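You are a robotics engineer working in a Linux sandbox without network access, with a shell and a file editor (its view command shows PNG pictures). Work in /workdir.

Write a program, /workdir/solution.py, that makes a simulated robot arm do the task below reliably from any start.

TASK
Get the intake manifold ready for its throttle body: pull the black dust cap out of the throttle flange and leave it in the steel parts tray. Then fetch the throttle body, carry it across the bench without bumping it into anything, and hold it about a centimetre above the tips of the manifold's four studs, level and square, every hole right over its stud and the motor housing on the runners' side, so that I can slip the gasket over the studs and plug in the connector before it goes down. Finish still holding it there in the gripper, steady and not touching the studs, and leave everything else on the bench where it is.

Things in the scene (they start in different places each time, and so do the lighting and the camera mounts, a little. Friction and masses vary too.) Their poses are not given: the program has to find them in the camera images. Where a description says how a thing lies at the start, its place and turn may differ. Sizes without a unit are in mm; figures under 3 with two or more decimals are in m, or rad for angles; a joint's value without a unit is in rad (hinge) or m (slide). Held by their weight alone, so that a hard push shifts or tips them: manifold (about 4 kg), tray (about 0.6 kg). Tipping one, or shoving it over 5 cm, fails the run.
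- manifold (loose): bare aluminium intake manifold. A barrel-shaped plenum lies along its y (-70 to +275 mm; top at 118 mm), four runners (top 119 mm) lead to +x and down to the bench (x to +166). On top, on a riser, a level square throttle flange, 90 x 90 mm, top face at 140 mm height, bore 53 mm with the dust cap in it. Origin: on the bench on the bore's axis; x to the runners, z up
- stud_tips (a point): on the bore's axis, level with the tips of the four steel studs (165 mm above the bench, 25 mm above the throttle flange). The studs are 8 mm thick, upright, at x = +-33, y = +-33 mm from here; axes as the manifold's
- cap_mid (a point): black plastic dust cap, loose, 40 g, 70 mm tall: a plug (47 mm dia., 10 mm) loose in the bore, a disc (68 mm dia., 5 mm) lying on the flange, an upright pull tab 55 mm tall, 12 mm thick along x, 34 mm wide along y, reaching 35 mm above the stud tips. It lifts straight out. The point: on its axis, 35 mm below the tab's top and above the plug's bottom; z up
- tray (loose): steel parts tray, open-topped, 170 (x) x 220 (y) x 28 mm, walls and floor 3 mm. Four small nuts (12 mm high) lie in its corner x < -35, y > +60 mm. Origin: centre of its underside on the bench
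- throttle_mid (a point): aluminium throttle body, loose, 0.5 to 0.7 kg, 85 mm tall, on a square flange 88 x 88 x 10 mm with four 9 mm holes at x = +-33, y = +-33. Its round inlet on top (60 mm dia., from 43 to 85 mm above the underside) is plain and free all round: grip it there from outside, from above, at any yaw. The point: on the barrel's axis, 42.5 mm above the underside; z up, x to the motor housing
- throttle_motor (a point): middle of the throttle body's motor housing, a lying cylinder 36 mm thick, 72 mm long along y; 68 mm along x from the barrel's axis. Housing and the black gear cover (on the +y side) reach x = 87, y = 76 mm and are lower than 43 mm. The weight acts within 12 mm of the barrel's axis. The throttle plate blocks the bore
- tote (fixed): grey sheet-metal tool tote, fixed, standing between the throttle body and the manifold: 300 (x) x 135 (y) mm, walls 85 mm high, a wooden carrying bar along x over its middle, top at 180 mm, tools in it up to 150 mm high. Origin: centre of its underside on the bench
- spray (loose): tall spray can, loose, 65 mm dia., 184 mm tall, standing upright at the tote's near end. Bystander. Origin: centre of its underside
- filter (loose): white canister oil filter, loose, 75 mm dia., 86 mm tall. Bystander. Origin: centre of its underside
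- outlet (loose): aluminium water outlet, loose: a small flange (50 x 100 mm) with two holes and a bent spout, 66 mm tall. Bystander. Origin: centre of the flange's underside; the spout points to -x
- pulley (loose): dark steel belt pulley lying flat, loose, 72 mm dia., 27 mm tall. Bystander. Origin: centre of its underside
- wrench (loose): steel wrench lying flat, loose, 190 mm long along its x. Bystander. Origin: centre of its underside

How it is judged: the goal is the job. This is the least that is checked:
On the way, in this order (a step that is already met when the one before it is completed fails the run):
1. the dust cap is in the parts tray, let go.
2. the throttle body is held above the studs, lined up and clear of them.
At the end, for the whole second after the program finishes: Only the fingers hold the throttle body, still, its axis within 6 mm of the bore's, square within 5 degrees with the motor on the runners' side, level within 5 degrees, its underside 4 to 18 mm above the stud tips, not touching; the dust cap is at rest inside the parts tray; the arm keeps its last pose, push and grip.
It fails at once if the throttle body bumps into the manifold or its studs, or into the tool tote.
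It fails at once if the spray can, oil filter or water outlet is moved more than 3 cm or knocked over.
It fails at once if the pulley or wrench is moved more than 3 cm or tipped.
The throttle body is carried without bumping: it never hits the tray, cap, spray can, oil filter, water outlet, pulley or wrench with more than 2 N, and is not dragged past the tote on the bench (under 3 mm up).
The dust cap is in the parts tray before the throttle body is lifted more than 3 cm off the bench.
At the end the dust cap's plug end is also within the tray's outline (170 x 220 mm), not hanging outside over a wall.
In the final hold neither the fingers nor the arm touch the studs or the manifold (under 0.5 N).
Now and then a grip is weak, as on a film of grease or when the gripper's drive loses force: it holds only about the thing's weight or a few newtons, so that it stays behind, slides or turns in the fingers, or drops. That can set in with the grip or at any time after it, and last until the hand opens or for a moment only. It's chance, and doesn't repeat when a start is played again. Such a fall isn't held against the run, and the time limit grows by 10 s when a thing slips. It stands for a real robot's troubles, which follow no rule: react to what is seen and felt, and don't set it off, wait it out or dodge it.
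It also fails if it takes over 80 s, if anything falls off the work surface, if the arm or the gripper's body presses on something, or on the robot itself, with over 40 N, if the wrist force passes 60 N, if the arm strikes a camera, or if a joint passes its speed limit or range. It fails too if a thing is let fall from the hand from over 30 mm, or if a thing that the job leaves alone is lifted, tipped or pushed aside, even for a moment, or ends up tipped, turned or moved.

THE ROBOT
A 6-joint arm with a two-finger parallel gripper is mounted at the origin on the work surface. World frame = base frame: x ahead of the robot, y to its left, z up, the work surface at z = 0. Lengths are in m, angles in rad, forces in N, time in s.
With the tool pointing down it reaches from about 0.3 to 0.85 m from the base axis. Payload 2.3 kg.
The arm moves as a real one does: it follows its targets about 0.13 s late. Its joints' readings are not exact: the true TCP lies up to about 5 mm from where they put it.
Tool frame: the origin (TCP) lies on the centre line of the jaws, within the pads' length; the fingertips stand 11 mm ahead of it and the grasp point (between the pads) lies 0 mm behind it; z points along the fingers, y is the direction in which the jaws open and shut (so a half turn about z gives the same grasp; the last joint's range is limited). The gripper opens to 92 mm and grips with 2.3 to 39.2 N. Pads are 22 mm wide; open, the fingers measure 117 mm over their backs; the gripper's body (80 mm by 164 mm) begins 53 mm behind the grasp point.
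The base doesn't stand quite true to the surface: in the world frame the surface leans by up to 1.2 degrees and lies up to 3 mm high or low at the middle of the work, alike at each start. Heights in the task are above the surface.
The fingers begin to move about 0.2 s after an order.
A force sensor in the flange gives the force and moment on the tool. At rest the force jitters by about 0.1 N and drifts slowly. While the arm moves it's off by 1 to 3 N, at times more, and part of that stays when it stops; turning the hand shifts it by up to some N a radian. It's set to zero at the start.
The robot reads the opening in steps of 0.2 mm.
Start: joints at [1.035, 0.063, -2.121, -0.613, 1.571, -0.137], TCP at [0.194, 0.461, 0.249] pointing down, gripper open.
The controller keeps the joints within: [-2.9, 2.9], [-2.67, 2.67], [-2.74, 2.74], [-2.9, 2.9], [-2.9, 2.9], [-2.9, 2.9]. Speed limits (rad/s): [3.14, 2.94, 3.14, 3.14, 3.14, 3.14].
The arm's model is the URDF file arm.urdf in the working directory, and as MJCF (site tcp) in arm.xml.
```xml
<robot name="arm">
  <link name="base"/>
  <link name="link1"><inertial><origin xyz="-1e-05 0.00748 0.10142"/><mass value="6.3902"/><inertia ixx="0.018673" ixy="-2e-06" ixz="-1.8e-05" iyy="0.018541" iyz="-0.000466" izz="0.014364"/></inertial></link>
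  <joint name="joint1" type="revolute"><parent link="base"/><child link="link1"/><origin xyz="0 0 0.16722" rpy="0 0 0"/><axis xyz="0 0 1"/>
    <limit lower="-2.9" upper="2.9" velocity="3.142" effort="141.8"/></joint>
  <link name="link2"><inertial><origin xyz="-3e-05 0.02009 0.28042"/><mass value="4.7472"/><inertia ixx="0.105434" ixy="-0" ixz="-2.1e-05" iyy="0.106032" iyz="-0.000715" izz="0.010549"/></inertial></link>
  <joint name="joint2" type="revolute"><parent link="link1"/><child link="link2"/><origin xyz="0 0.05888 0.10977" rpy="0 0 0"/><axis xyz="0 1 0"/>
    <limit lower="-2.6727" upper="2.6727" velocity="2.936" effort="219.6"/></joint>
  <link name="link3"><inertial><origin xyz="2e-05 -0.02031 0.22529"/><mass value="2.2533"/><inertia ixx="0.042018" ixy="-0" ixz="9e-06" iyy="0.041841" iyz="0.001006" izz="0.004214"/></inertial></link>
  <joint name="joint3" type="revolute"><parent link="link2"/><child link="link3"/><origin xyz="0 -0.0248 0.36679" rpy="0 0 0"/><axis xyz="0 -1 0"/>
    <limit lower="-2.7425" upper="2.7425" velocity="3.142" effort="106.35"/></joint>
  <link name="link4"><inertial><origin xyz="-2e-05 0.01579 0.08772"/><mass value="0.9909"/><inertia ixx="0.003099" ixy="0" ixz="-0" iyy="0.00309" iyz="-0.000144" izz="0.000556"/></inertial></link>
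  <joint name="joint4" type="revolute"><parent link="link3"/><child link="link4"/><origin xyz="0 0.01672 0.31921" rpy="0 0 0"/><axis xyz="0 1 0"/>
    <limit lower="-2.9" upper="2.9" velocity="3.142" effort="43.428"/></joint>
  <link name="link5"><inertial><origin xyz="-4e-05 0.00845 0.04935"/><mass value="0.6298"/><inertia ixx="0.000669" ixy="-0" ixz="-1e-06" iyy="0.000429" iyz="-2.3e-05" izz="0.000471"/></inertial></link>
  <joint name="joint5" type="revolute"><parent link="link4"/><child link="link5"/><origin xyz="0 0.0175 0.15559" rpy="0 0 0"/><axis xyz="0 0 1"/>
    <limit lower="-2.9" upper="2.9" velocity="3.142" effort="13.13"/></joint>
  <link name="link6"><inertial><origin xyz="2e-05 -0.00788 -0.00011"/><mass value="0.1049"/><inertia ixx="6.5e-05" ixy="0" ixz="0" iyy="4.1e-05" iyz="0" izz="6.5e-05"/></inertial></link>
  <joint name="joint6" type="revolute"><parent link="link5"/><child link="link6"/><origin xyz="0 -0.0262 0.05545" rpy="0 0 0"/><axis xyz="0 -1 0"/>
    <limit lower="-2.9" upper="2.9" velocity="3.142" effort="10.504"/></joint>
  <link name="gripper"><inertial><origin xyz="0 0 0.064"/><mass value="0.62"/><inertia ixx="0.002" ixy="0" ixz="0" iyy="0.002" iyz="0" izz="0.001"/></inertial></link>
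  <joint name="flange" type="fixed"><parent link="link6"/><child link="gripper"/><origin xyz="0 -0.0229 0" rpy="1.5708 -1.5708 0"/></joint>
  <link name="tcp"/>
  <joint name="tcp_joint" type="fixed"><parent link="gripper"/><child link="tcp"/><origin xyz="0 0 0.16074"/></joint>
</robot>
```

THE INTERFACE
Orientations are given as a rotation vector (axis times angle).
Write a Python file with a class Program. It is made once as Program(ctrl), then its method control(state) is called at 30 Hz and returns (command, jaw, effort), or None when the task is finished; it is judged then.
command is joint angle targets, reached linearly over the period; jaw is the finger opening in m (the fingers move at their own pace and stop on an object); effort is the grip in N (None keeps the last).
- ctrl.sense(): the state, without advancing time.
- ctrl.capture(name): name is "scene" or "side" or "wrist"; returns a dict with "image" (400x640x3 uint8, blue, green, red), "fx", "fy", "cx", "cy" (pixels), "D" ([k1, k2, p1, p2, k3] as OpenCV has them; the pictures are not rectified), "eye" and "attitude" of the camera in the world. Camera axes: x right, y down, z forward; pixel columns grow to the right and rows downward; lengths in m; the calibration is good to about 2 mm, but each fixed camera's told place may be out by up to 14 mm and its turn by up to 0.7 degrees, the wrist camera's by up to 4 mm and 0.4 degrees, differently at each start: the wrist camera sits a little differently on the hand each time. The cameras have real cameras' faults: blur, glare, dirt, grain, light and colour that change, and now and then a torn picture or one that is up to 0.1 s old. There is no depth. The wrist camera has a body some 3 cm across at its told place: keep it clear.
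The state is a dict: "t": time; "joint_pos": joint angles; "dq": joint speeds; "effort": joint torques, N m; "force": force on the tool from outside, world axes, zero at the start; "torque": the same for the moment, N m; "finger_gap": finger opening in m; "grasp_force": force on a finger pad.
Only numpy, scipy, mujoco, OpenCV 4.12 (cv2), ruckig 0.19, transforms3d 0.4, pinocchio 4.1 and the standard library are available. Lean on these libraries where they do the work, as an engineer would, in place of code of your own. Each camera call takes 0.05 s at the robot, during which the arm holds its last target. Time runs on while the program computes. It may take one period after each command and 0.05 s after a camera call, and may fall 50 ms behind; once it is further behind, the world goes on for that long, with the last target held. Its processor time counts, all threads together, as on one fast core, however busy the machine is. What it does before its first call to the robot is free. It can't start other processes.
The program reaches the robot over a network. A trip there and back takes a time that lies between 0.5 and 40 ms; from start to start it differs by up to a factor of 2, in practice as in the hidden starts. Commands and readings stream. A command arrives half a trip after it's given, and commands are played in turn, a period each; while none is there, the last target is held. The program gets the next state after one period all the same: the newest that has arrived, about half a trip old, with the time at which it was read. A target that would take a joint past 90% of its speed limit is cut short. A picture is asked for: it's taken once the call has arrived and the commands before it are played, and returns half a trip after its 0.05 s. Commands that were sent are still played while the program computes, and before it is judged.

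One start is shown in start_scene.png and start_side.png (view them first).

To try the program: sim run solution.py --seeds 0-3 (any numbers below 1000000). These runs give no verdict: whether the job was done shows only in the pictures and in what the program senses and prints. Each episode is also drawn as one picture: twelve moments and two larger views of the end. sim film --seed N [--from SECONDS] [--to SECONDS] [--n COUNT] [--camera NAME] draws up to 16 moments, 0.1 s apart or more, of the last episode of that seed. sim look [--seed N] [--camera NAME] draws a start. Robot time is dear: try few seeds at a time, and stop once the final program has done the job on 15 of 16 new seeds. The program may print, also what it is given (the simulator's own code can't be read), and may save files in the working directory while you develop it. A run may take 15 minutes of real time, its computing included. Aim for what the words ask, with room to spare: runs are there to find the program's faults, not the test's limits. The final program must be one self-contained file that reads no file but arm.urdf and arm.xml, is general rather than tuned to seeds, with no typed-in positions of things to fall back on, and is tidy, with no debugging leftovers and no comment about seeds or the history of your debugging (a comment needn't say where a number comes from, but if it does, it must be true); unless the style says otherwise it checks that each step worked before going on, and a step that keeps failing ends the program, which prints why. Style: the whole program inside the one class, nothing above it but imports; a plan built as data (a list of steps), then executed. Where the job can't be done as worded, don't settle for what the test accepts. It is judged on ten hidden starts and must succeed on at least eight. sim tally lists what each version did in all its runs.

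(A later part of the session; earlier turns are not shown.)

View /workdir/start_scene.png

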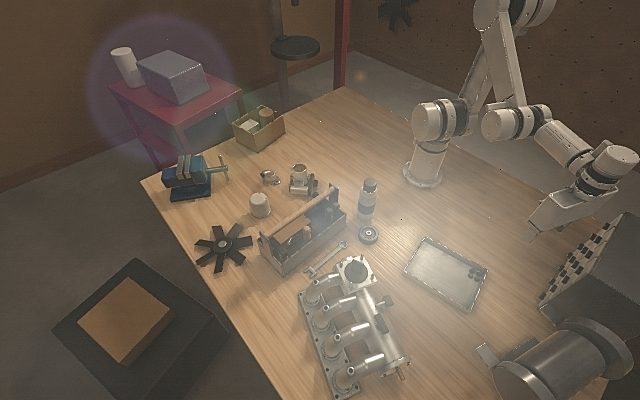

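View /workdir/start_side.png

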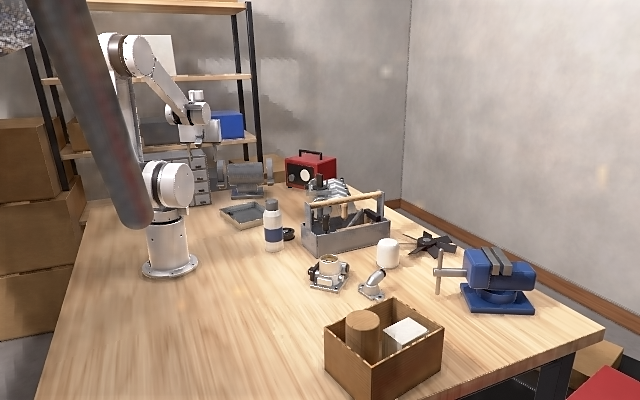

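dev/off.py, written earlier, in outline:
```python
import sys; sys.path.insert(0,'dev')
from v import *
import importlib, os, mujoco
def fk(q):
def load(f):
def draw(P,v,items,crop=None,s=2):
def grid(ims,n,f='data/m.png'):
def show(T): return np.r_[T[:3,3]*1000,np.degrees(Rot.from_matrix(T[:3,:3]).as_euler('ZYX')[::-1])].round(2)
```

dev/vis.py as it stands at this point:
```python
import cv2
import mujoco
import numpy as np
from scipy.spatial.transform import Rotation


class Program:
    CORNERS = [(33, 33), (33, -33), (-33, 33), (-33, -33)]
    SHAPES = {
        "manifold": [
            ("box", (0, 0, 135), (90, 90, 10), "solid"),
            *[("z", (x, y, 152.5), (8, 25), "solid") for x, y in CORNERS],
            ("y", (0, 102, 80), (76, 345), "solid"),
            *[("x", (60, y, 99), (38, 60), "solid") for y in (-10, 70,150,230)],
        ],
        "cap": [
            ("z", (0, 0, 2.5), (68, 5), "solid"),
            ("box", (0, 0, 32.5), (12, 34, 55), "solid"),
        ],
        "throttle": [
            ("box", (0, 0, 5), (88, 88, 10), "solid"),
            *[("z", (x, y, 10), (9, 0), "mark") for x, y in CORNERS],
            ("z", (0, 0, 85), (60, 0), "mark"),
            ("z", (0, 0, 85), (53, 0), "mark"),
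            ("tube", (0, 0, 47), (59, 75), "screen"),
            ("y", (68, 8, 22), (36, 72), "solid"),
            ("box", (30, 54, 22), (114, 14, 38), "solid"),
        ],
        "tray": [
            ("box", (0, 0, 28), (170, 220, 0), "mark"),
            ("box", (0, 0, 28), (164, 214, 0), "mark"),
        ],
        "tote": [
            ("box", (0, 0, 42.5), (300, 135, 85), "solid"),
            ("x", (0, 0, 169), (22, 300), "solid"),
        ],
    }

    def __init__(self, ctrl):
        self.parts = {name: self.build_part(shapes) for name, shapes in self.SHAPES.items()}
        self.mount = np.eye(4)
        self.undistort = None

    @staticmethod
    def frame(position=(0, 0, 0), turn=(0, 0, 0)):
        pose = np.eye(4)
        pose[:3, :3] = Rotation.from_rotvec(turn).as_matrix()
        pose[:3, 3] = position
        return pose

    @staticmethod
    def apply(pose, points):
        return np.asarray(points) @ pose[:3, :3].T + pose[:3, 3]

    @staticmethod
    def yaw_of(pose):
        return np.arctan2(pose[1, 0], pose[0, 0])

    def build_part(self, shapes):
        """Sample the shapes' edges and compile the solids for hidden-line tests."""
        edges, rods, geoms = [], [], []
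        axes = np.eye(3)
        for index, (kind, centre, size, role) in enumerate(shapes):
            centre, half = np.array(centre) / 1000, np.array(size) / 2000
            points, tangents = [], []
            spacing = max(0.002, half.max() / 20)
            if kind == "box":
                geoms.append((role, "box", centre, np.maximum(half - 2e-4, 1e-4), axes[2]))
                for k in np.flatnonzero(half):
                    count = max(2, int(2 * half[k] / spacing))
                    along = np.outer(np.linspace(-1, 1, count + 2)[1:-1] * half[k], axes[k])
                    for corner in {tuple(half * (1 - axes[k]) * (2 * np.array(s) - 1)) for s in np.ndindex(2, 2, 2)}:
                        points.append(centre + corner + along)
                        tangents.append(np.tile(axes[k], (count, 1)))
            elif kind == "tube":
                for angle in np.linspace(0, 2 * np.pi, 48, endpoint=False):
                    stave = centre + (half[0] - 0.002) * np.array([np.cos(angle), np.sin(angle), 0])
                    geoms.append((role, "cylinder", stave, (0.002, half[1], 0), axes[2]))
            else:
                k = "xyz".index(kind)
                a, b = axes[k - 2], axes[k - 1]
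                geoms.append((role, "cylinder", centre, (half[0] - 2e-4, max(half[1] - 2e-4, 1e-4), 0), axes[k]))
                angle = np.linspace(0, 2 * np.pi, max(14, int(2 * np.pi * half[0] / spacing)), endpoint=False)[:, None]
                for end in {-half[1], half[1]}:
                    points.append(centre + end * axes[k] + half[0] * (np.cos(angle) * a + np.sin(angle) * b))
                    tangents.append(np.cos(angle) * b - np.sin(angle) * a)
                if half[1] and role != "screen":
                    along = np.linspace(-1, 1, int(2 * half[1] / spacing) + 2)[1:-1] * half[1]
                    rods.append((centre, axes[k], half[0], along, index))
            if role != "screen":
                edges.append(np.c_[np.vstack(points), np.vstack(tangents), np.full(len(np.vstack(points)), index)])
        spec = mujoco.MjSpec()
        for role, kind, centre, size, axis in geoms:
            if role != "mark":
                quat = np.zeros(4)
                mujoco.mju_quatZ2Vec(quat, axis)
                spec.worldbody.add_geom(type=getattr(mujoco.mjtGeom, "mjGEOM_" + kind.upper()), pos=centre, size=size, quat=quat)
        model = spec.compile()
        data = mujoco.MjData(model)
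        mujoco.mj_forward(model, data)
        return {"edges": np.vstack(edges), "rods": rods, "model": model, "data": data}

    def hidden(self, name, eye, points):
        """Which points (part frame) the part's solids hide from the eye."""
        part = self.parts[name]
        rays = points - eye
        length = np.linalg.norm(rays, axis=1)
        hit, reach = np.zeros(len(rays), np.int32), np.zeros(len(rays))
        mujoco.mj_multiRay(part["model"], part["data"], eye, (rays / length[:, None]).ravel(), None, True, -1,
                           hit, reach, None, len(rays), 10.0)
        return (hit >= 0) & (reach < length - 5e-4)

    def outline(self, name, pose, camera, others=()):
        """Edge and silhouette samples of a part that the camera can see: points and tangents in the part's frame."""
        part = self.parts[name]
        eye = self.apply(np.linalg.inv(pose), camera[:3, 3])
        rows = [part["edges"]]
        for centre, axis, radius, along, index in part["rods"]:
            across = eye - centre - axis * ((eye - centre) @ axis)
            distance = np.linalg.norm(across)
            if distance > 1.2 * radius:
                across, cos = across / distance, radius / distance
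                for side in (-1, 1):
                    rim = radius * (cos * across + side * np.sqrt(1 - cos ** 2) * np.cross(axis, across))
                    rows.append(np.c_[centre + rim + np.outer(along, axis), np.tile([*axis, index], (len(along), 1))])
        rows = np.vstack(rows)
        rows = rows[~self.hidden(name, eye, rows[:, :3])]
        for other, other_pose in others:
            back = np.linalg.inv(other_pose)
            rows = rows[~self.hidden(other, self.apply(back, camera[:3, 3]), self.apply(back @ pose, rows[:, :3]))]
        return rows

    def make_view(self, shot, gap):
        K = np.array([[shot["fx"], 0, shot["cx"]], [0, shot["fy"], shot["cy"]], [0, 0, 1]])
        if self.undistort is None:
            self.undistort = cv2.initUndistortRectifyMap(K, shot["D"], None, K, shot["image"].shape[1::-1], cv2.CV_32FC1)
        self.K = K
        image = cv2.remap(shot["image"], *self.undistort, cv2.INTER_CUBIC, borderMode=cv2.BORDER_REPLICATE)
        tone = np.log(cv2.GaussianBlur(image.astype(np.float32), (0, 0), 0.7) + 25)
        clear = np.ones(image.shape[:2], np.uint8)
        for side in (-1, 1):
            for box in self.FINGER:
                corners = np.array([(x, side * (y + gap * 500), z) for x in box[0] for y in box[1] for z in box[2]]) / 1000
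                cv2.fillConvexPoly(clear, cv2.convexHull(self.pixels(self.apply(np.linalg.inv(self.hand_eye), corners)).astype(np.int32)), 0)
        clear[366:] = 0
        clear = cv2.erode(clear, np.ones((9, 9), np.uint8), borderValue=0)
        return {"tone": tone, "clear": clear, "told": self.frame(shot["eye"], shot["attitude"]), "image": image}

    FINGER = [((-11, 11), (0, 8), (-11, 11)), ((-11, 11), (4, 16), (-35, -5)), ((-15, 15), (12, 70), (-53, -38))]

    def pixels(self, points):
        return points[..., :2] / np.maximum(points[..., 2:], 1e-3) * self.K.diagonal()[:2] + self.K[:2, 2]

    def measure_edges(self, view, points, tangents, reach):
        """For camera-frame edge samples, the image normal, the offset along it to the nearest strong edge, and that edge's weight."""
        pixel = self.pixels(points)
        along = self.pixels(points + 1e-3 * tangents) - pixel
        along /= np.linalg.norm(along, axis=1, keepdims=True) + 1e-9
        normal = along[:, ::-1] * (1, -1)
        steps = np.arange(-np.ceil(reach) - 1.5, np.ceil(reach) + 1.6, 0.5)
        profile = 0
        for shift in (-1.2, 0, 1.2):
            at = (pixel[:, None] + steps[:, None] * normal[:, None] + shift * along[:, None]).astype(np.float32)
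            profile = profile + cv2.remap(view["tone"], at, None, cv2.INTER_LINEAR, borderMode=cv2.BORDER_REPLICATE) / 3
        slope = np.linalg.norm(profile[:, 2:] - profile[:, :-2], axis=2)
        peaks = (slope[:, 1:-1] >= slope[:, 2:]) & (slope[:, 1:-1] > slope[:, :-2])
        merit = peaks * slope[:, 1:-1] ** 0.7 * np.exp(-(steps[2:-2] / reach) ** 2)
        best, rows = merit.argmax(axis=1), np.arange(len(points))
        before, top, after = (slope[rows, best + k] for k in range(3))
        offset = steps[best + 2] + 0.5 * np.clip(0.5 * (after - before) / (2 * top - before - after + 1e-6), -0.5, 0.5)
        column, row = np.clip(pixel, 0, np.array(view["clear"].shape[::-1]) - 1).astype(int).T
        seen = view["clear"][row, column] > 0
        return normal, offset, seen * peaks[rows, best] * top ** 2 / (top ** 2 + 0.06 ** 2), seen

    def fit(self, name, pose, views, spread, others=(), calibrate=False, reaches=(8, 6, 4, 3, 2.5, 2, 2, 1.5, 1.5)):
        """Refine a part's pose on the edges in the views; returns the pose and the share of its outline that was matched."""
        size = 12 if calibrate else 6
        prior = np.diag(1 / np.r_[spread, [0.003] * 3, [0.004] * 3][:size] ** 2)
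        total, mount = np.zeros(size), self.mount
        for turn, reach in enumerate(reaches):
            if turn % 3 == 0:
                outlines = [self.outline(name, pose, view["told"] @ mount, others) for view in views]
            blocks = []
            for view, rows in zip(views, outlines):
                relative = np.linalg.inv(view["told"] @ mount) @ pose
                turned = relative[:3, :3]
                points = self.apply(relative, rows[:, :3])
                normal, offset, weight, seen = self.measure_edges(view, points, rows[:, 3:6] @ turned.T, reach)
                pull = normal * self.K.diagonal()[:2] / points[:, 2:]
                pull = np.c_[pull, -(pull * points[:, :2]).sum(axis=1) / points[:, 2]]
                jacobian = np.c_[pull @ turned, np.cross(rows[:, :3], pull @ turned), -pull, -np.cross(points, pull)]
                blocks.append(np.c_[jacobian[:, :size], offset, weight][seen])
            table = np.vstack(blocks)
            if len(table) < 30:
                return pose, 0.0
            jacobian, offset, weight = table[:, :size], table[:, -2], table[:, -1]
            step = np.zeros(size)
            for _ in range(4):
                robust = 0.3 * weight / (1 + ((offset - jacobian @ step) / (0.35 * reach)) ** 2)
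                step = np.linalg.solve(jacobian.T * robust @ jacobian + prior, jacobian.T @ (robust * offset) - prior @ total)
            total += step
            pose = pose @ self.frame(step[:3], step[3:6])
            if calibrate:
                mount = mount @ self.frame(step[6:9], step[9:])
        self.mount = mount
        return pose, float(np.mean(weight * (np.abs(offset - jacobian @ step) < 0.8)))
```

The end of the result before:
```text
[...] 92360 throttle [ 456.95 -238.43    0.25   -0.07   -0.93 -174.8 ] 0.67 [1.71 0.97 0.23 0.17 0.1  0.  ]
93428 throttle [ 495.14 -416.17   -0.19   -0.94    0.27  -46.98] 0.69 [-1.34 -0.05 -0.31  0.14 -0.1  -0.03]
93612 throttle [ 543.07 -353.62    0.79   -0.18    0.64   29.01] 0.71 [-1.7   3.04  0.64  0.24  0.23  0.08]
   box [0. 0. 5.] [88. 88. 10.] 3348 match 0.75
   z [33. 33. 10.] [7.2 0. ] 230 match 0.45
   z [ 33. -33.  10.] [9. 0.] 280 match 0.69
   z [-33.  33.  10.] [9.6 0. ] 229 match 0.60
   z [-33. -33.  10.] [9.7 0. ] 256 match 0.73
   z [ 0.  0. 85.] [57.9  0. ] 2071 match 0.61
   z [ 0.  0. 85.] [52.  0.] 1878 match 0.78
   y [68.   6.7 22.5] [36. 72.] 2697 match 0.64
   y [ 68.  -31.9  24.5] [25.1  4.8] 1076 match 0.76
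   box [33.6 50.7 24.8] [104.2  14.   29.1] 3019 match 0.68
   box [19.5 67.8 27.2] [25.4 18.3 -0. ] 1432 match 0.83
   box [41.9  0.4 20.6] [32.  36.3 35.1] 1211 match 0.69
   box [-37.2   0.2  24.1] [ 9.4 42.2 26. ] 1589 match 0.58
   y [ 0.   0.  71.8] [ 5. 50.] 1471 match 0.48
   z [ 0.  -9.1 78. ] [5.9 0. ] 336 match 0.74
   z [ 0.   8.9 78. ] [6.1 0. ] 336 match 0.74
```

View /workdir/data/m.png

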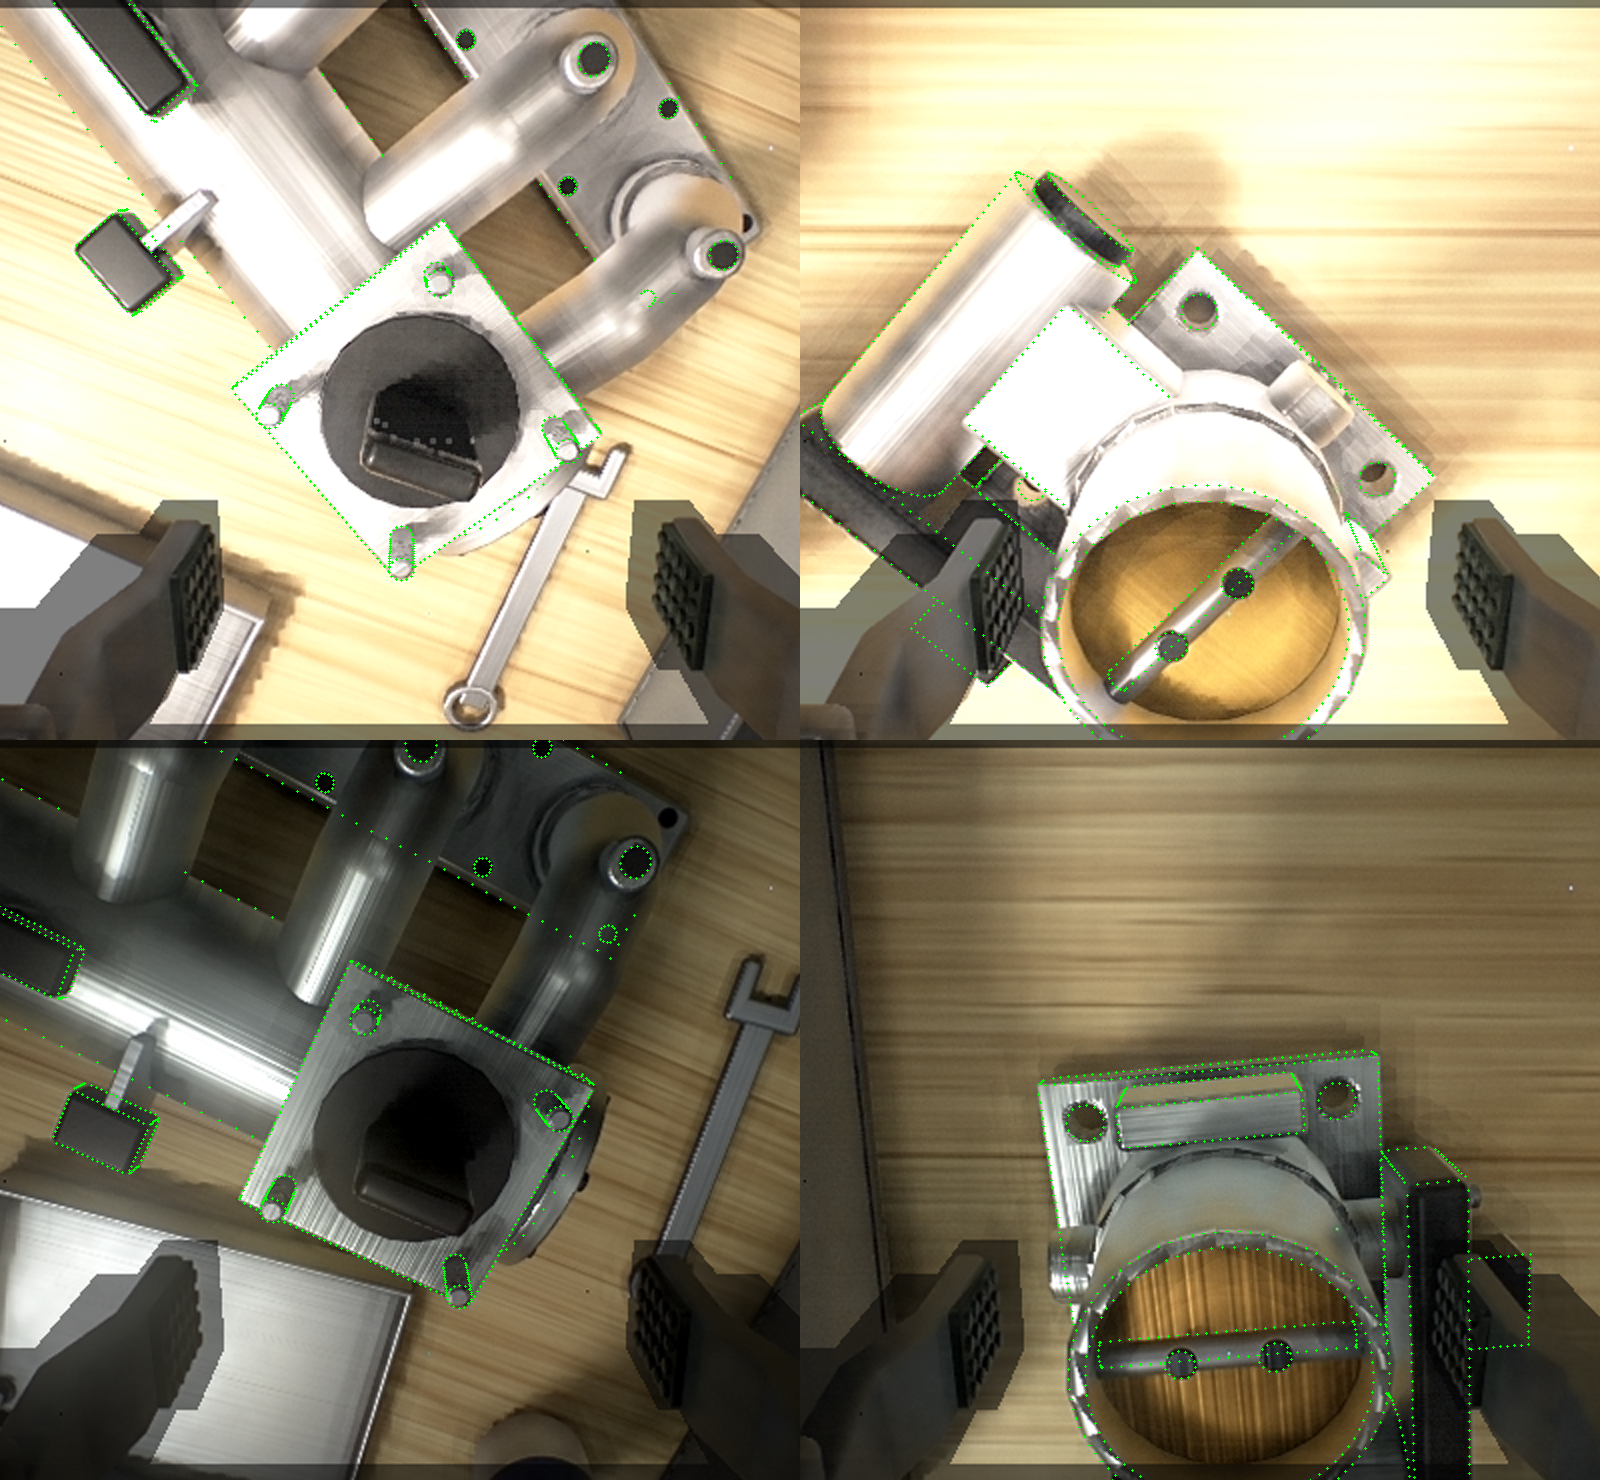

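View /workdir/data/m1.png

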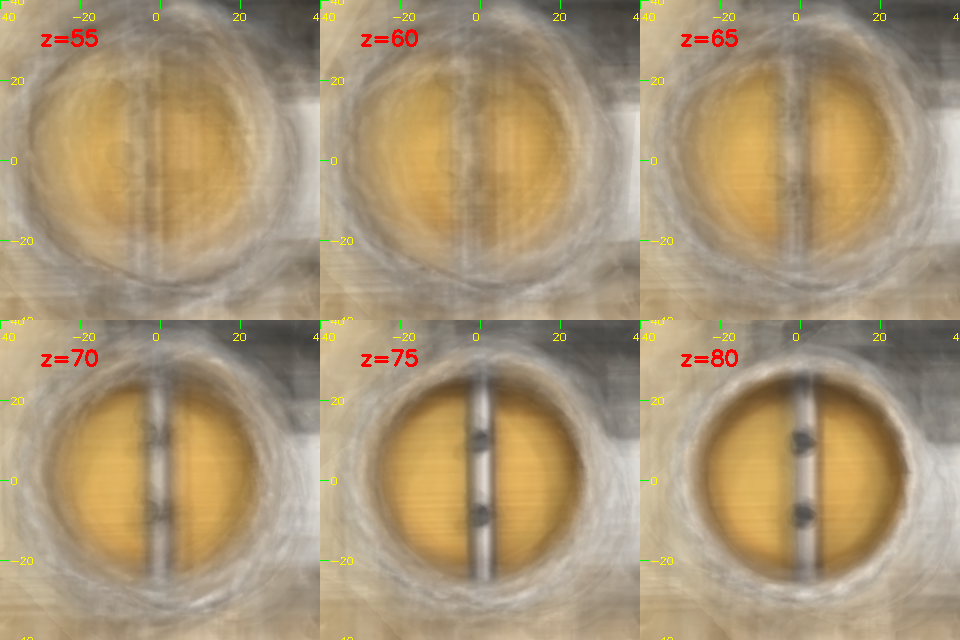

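```bash
cd /workdir; python - <<'E'
import re
s=open('dev/vis.py').read()
a=s.index('    SHAPES = {'); b=s.index('    def __init__')
s=s[:a]+'''    RUNNERS = (-25, 55, 135, 215)
    SHAPES = {
        "manifold": [
            ("box", (0, 0, 134), (90, 90, 12), "solid"),
            *[("z", (x, y, 152.5), (8, 25), "solid") for x, y in CORNERS],
            *[("z", (115.5, y, 119), (10.2, 0), "mark") for y in RUNNERS],
            *[("z", (x, y, 13), (8, 0), "mark") for x in (103, 160) for y in (15, 95)],
            ("box", (131.5, 95, 6), (71, 313, 12), "solid"),
            ("box", (-50, 100, 117.5), (20.7, 29, 13), "solid"),
            ("box", (0, 150.5, 133.3), (17.6, 49.6, 9), "solid"),
            ("y", (0, 95, 76), (82, 310), "solid"),
            *[("x", (70, y, 97), (40, 80), "screen") for y in RUNNERS],
            *[("z", (124, y, 60), (46, 96), "screen") for y in RUNNERS],
        ],
        "cap": [
            ("z", (0, 0, 12.5), (68, 5), "solid"),
            ("box", (0, 0, 42.5), (12, 34, 55), "solid"),
        ],
        "throttle": [
            ("box", (0, 0, 5), (88, 88, 10), "solid"),
            *[("z", (x, y, 10), (9.3, 0), "mark") for x, y in CORNERS],
            ("z", (0, 0, 85), (58.5, 0), "mark"),
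            ("z", (0, 0, 85), (52, 0), "mark"),
            ("tube", (0, 0, 47), (59, 75), "screen"),
            ("z", (0, 0, 26), (64, 32), "screen"),
            ("y", (0, 0, 74), (6, 50), "solid"),
            *[("z", (0, y, 78), (6, 0), "mark") for y in (-9, 9)],
            ("y", (68, 6.7, 22.5), (36, 72), "solid"),
            ("y", (68, -31.9, 24), (25.5, 4.8), "solid"),
            ("box", (33.6, 50.7, 24.8), (104.2, 14, 29.1), "solid"),
            ("box", (19.5, 67.5, 24), (24.5, 17.5, 12), "solid"),
            ("box", (42, 0, 24), (32, 36.3, 28), "solid"),
            ("box", (-37.2, 0, 24), (9.4, 42.2, 26), "solid"),
        ],
        "tray": [
            ("box", (0, 0, 28), (170, 220, 0), "mark"),
            ("box", (0, 0, 28), (164, 214, 0), "mark"),
        ],
        "tote": [
            ("box", (0, 0, 42.5), (300, 135, 85), "solid"),
            ("x", (0, 0, 169), (22, 300), "solid"),
        ],
        "spray": [
            ("z", (0, 0, 25), (65, 50), "solid"),
            ("z", (0, 0, 72), (65, 44), "solid"),
            ("z", (0, 0, 117), (65, 46), "solid"),
            ("z", (0, 0, 167), (44, 34), "solid"),
        ],
    }

'''+s[b:]
s+='''
    GRID = 0.003
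    AREA = ((0.1, 1.0), (-0.7, 0.7))

    def edge_maps(self, views, height):
        """Plan view at one height of how well the pictures agree on an edge, for each of eight directions."""
        xs, ys = (np.arange(*span, self.GRID, dtype=np.float32) for span in self.AREA)
        total, count = 0, 0
        for view in views:
            back = np.linalg.inv(view["told"] @ self.mount)
            warp = self.K @ back[:3] @ [[0, self.GRID, xs[0]], [self.GRID, 0, ys[0]], [0, 0, height], [0, 0, 1]]
            plan, clear = (cv2.warpPerspective(view[key], warp, (len(ys), len(xs)), flags=mode | cv2.WARP_INVERSE_MAP)
                           for key, mode in (("grey", cv2.INTER_LINEAR), ("clear", cv2.INTER_NEAREST)))
            clear = cv2.erode(clear, np.ones((3, 3), np.uint8))
            dx, dy = cv2.Scharr(plan, -1, 0, 1) / 32, cv2.Scharr(plan, -1, 1, 0) / 32
            scale = clear / (dx * dx + dy * dy + 0.05 ** 2)
            total = total + np.array([(dx * dx - dy * dy) * scale, 2 * dx * dy * scale])
            count = count + clear
        total = total / (count + np.float32(0.5))
        return [np.maximum(np.float32(np.cos(a)) * total[0] + np.float32(np.sin(a)) * total[1], -0.2) for a in np.arange(8) * np.pi / 4]

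    def search(self, name, views, turns, keep=4, base=0.0):
        """The likeliest upright poses of a part anywhere on the bench."""
        rows = self.outline(name, np.eye(4), self.frame((0, 0, 5)))
        rows = rows[(np.abs(rows[:, 5]) < 0.1) & (np.hypot(rows[:, 0], rows[:, 1]) < 0.18)]
        rows = rows[::max(1, len(rows) // 200)]
        levels = np.round(rows[:, 2] / 0.02)
        maps = {level: self.edge_maps(views, base + np.median(rows[levels == level, 2])) for level in set(levels)}
        margin = int(0.18 / self.GRID) + 1
        size = np.array(maps[levels[0]][0].shape) - 2 * margin
        best, best_yaw = np.full(size, -np.inf, np.float32), np.zeros(size)
        for yaw in turns:
            cells = margin + np.round(self.apply(self.frame(turn=(0, 0, yaw)), rows[:, :3])[:, :2] / self.GRID).astype(int)
            bins = np.round((np.arctan2(rows[:, 4], rows[:, 3]) + yaw + np.pi / 2) * 8 / np.pi).astype(int) % 8
            score = np.zeros(size, np.float32)
            for (i, j), level, k in zip(cells, levels, bins):
                score += maps[level][k][i:i + size[0], j:j + size[1]]
            best_yaw[score > best] = yaw
            best = np.maximum(best, score)
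        poses = []
        for _ in range(keep):
            i, j = np.unravel_index(best.argmax(), size)
            self.sc.append(round(float(best[i,j])/len(rows),2))
            poses.append(self.frame((*(np.array(self.AREA)[:, 0] + (margin + np.array([i, j])) * self.GRID), base), (0, 0, best_yaw[i, j])))
            cv2.circle(best, (int(j), int(i)), 4, -np.inf, -1)
        return poses
'''
s=s.replace('"image": image}','"image": image, "grey": cv2.GaussianBlur(tone.mean(axis=2), (0, 0), 0.8)}')
open('dev/vis.py','w').write(s)
E
cat > dev/t4.py <<'E'
from off import *
ims=[]
for f in sorted(glob.glob('data/sv*')):
    P,V=load(f); V=V[3:7]; items=[]
    for n,turns in (('manifold',np.arange(0,360,3)),('throttle',np.arange(0,360,6)),('tray',np.arange(0,180,3)),('tote',np.arange(0,180,3)),('spray',[0])):
        t=time.process_time(); P.sc=[]; c=P.search(n,V,np.radians(turns)); t1=time.process_time()
        r=[P.fit(n,T,V,[.01,.01,.005,.01,.01,.1],reaches=(5,4,3,2,1.5,1.5)) for T in c]
        b=max(r,key=lambda r:r[1]); items.append((n,b[0]))
        print(n,P.sc,[round(x[1],2) for x in r],show(c[0]),show(b[0]),'%.2f %.2f'%(t1-t,time.process_time()-t1))
    ims+=[draw(P,v,items,s=1) for v in V[1:]]
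grid(ims,3)
E
OMP_NUM_THREADS=1 python dev/t4.py
```

View /workdir/data/m.png

```text
manifold [0.19, 0.19, 0.17, 0.16] [0.2, 0.46, 0.18, 0.27] [517.  26.   0.   0.   0. -96.] [628.87 239.97  -1.89  -1.1    1.26 -31.45] 0.82 0.34
throttle [0.37, 0.2, 0.19, 0.19] [0.67, 0.4, 0.44, 0.29] [ 409. -232.    0.    0.    0.   48.] [ 408.35 -230.76    0.61    0.14   -0.03   46.59] 0.49 0.40
tray [0.62, 0.55, 0.53, 0.52] [0.45, 0.44, 0.45, 0.34] [397. 380.   0.   0.   0. 174.] [406.49 377.75   2.03   0.54   0.07 174.03] 0.36 0.11
tote [0.36, 0.34, 0.32, 0.32] [0.44, 0.43, 0.43, 0.39] [610. -25.   0.   0.   0. 177.] [611.58 -23.32   0.81   0.33  -0.43 178.  ] 0.25 0.13
spray [0.38, 0.37, 0.35, 0.32] [0.27, 0.21, 0.25, 0.19] [634. 242.   0.   0.   0.   0.] [633.19 239.96   2.47  -0.05  -0.22  -0.57] 0.06 0.20
manifold [0.29, 0.22, 0.2, 0.19] [0.42, 0.25, 0.24, 0.24] [541. 218.   0.   0.   0.  -3.] [539.08 217.65  -0.99  -0.86   1.08  -4.44] 0.87 0.33
throttle [0.36, 0.22, 0.21, 0.19] [0.54, 0.36, 0.32, 0.33] [ 457. -235.    0.    0.    0. -174.] [ 458.49 -235.41    2.4    -0.07    0.26 -174.85] 0.40 0.36
tray [0.63, 0.52, 0.48, 0.44] [0.56, 0.43, 0.53, 0.31] [343. 278.   0.   0.   0.   6.] [343.93 276.57   3.03   0.28   0.42   6.56] 0.35 0.13
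tote [0.47, 0.42, 0.41, 0.4] [0.46, 0.43, 0.45, 0.46] [514. -73.   0.   0.   0.   0.] [513.74 -73.46   0.19  -0.11   0.36  -0.57] 0.29 0.12
spray [0.35, 0.34, 0.25, 0.24] [0.3, 0.28, 0.29, 0.21] [544. 221.   0.   0.   0.   0.] [539.44 222.75   2.18   0.74   1.12   0.12] 0.07 0.23
manifold [0.21, 0.17, 0.17, 0.17] [0.36, 0.16, 0.2, 0.22] [616. 179.   0.   0.   0. -30.] [617.17 175.99  -0.45  -0.71   0.13 -29.74] 1.09 0.33
throttle [0.31, 0.2, 0.19, 0.18] [0.55, 0.31, 0.21, 0.27] [ 490. -415.    0.    0.    0.  -48.] [ 490.34 -416.52    3.83   -0.84    0.08  -47.18] 0.39 0.34
tray [0.59, 0.48, 0.42, 0.38] [0.79, 0.5, 0.62, 0.36] [328. 314.   0.   0.   0. 177.] [326.06 314.11   2.74   0.48  -0.84 176.99] 0.37 0.12
tote [0.49, 0.48, 0.46, 0.42] [0.53, 0.46, 0.43, 0.4] [604. -79.   0.   0.   0.   0.] [608.96 -78.29  -1.69   0.27   0.7    0.2 ] 0.28 0.13
spray [0.35, 0.3, 0.29, 0.27] [0.16, 0.28, 0.33, 0.16] [451.  83.   0.   0.   0.   0.] [ 487.54 -399.21    1.58   -0.5    -0.39    0.2 ] 0.07 0.27
manifold [0.3, 0.21, 0.2, 0.2] [0.46, 0.29, 0.23, 0.27] [616. 104.   0.   0.   0. -15.] [615.07 104.55  -1.64  -0.53   1.52 -14.87] 0.80 0.31
throttle [0.3, 0.21, 0.2, 0.2] [0.56, 0.21, 0.22, 0.2] [ 541. -355.    0.    0.    0.   30.] [ 542.88 -353.73   -0.35   -0.02   -0.09   29.15] 0.39 0.31
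tray [0.64, 0.6, 0.53, 0.5] [0.66, 0.46, 0.3, 0.55] [481. 329.   0.   0.   0.   6.] [480.94 328.9   -0.81  -0.71   0.09   5.62] 0.37 0.11
tote [0.41, 0.39, 0.36, 0.36] [0.68, 0.56, 0.59, 0.59] [ 616. -148.    0.    0.    0.    3.] [ 616.58 -149.47   -0.41   -0.07    0.56    2.27] 0.26 0.12
spray [0.46, 0.37, 0.34, 0.34] [0.23, 0.28, 0.28, 0.2] [430.  71.   0.   0.   0.   0.] [621.04 102.54  -0.14  -0.76  -0.61   0.07] 0.06 0.22
```

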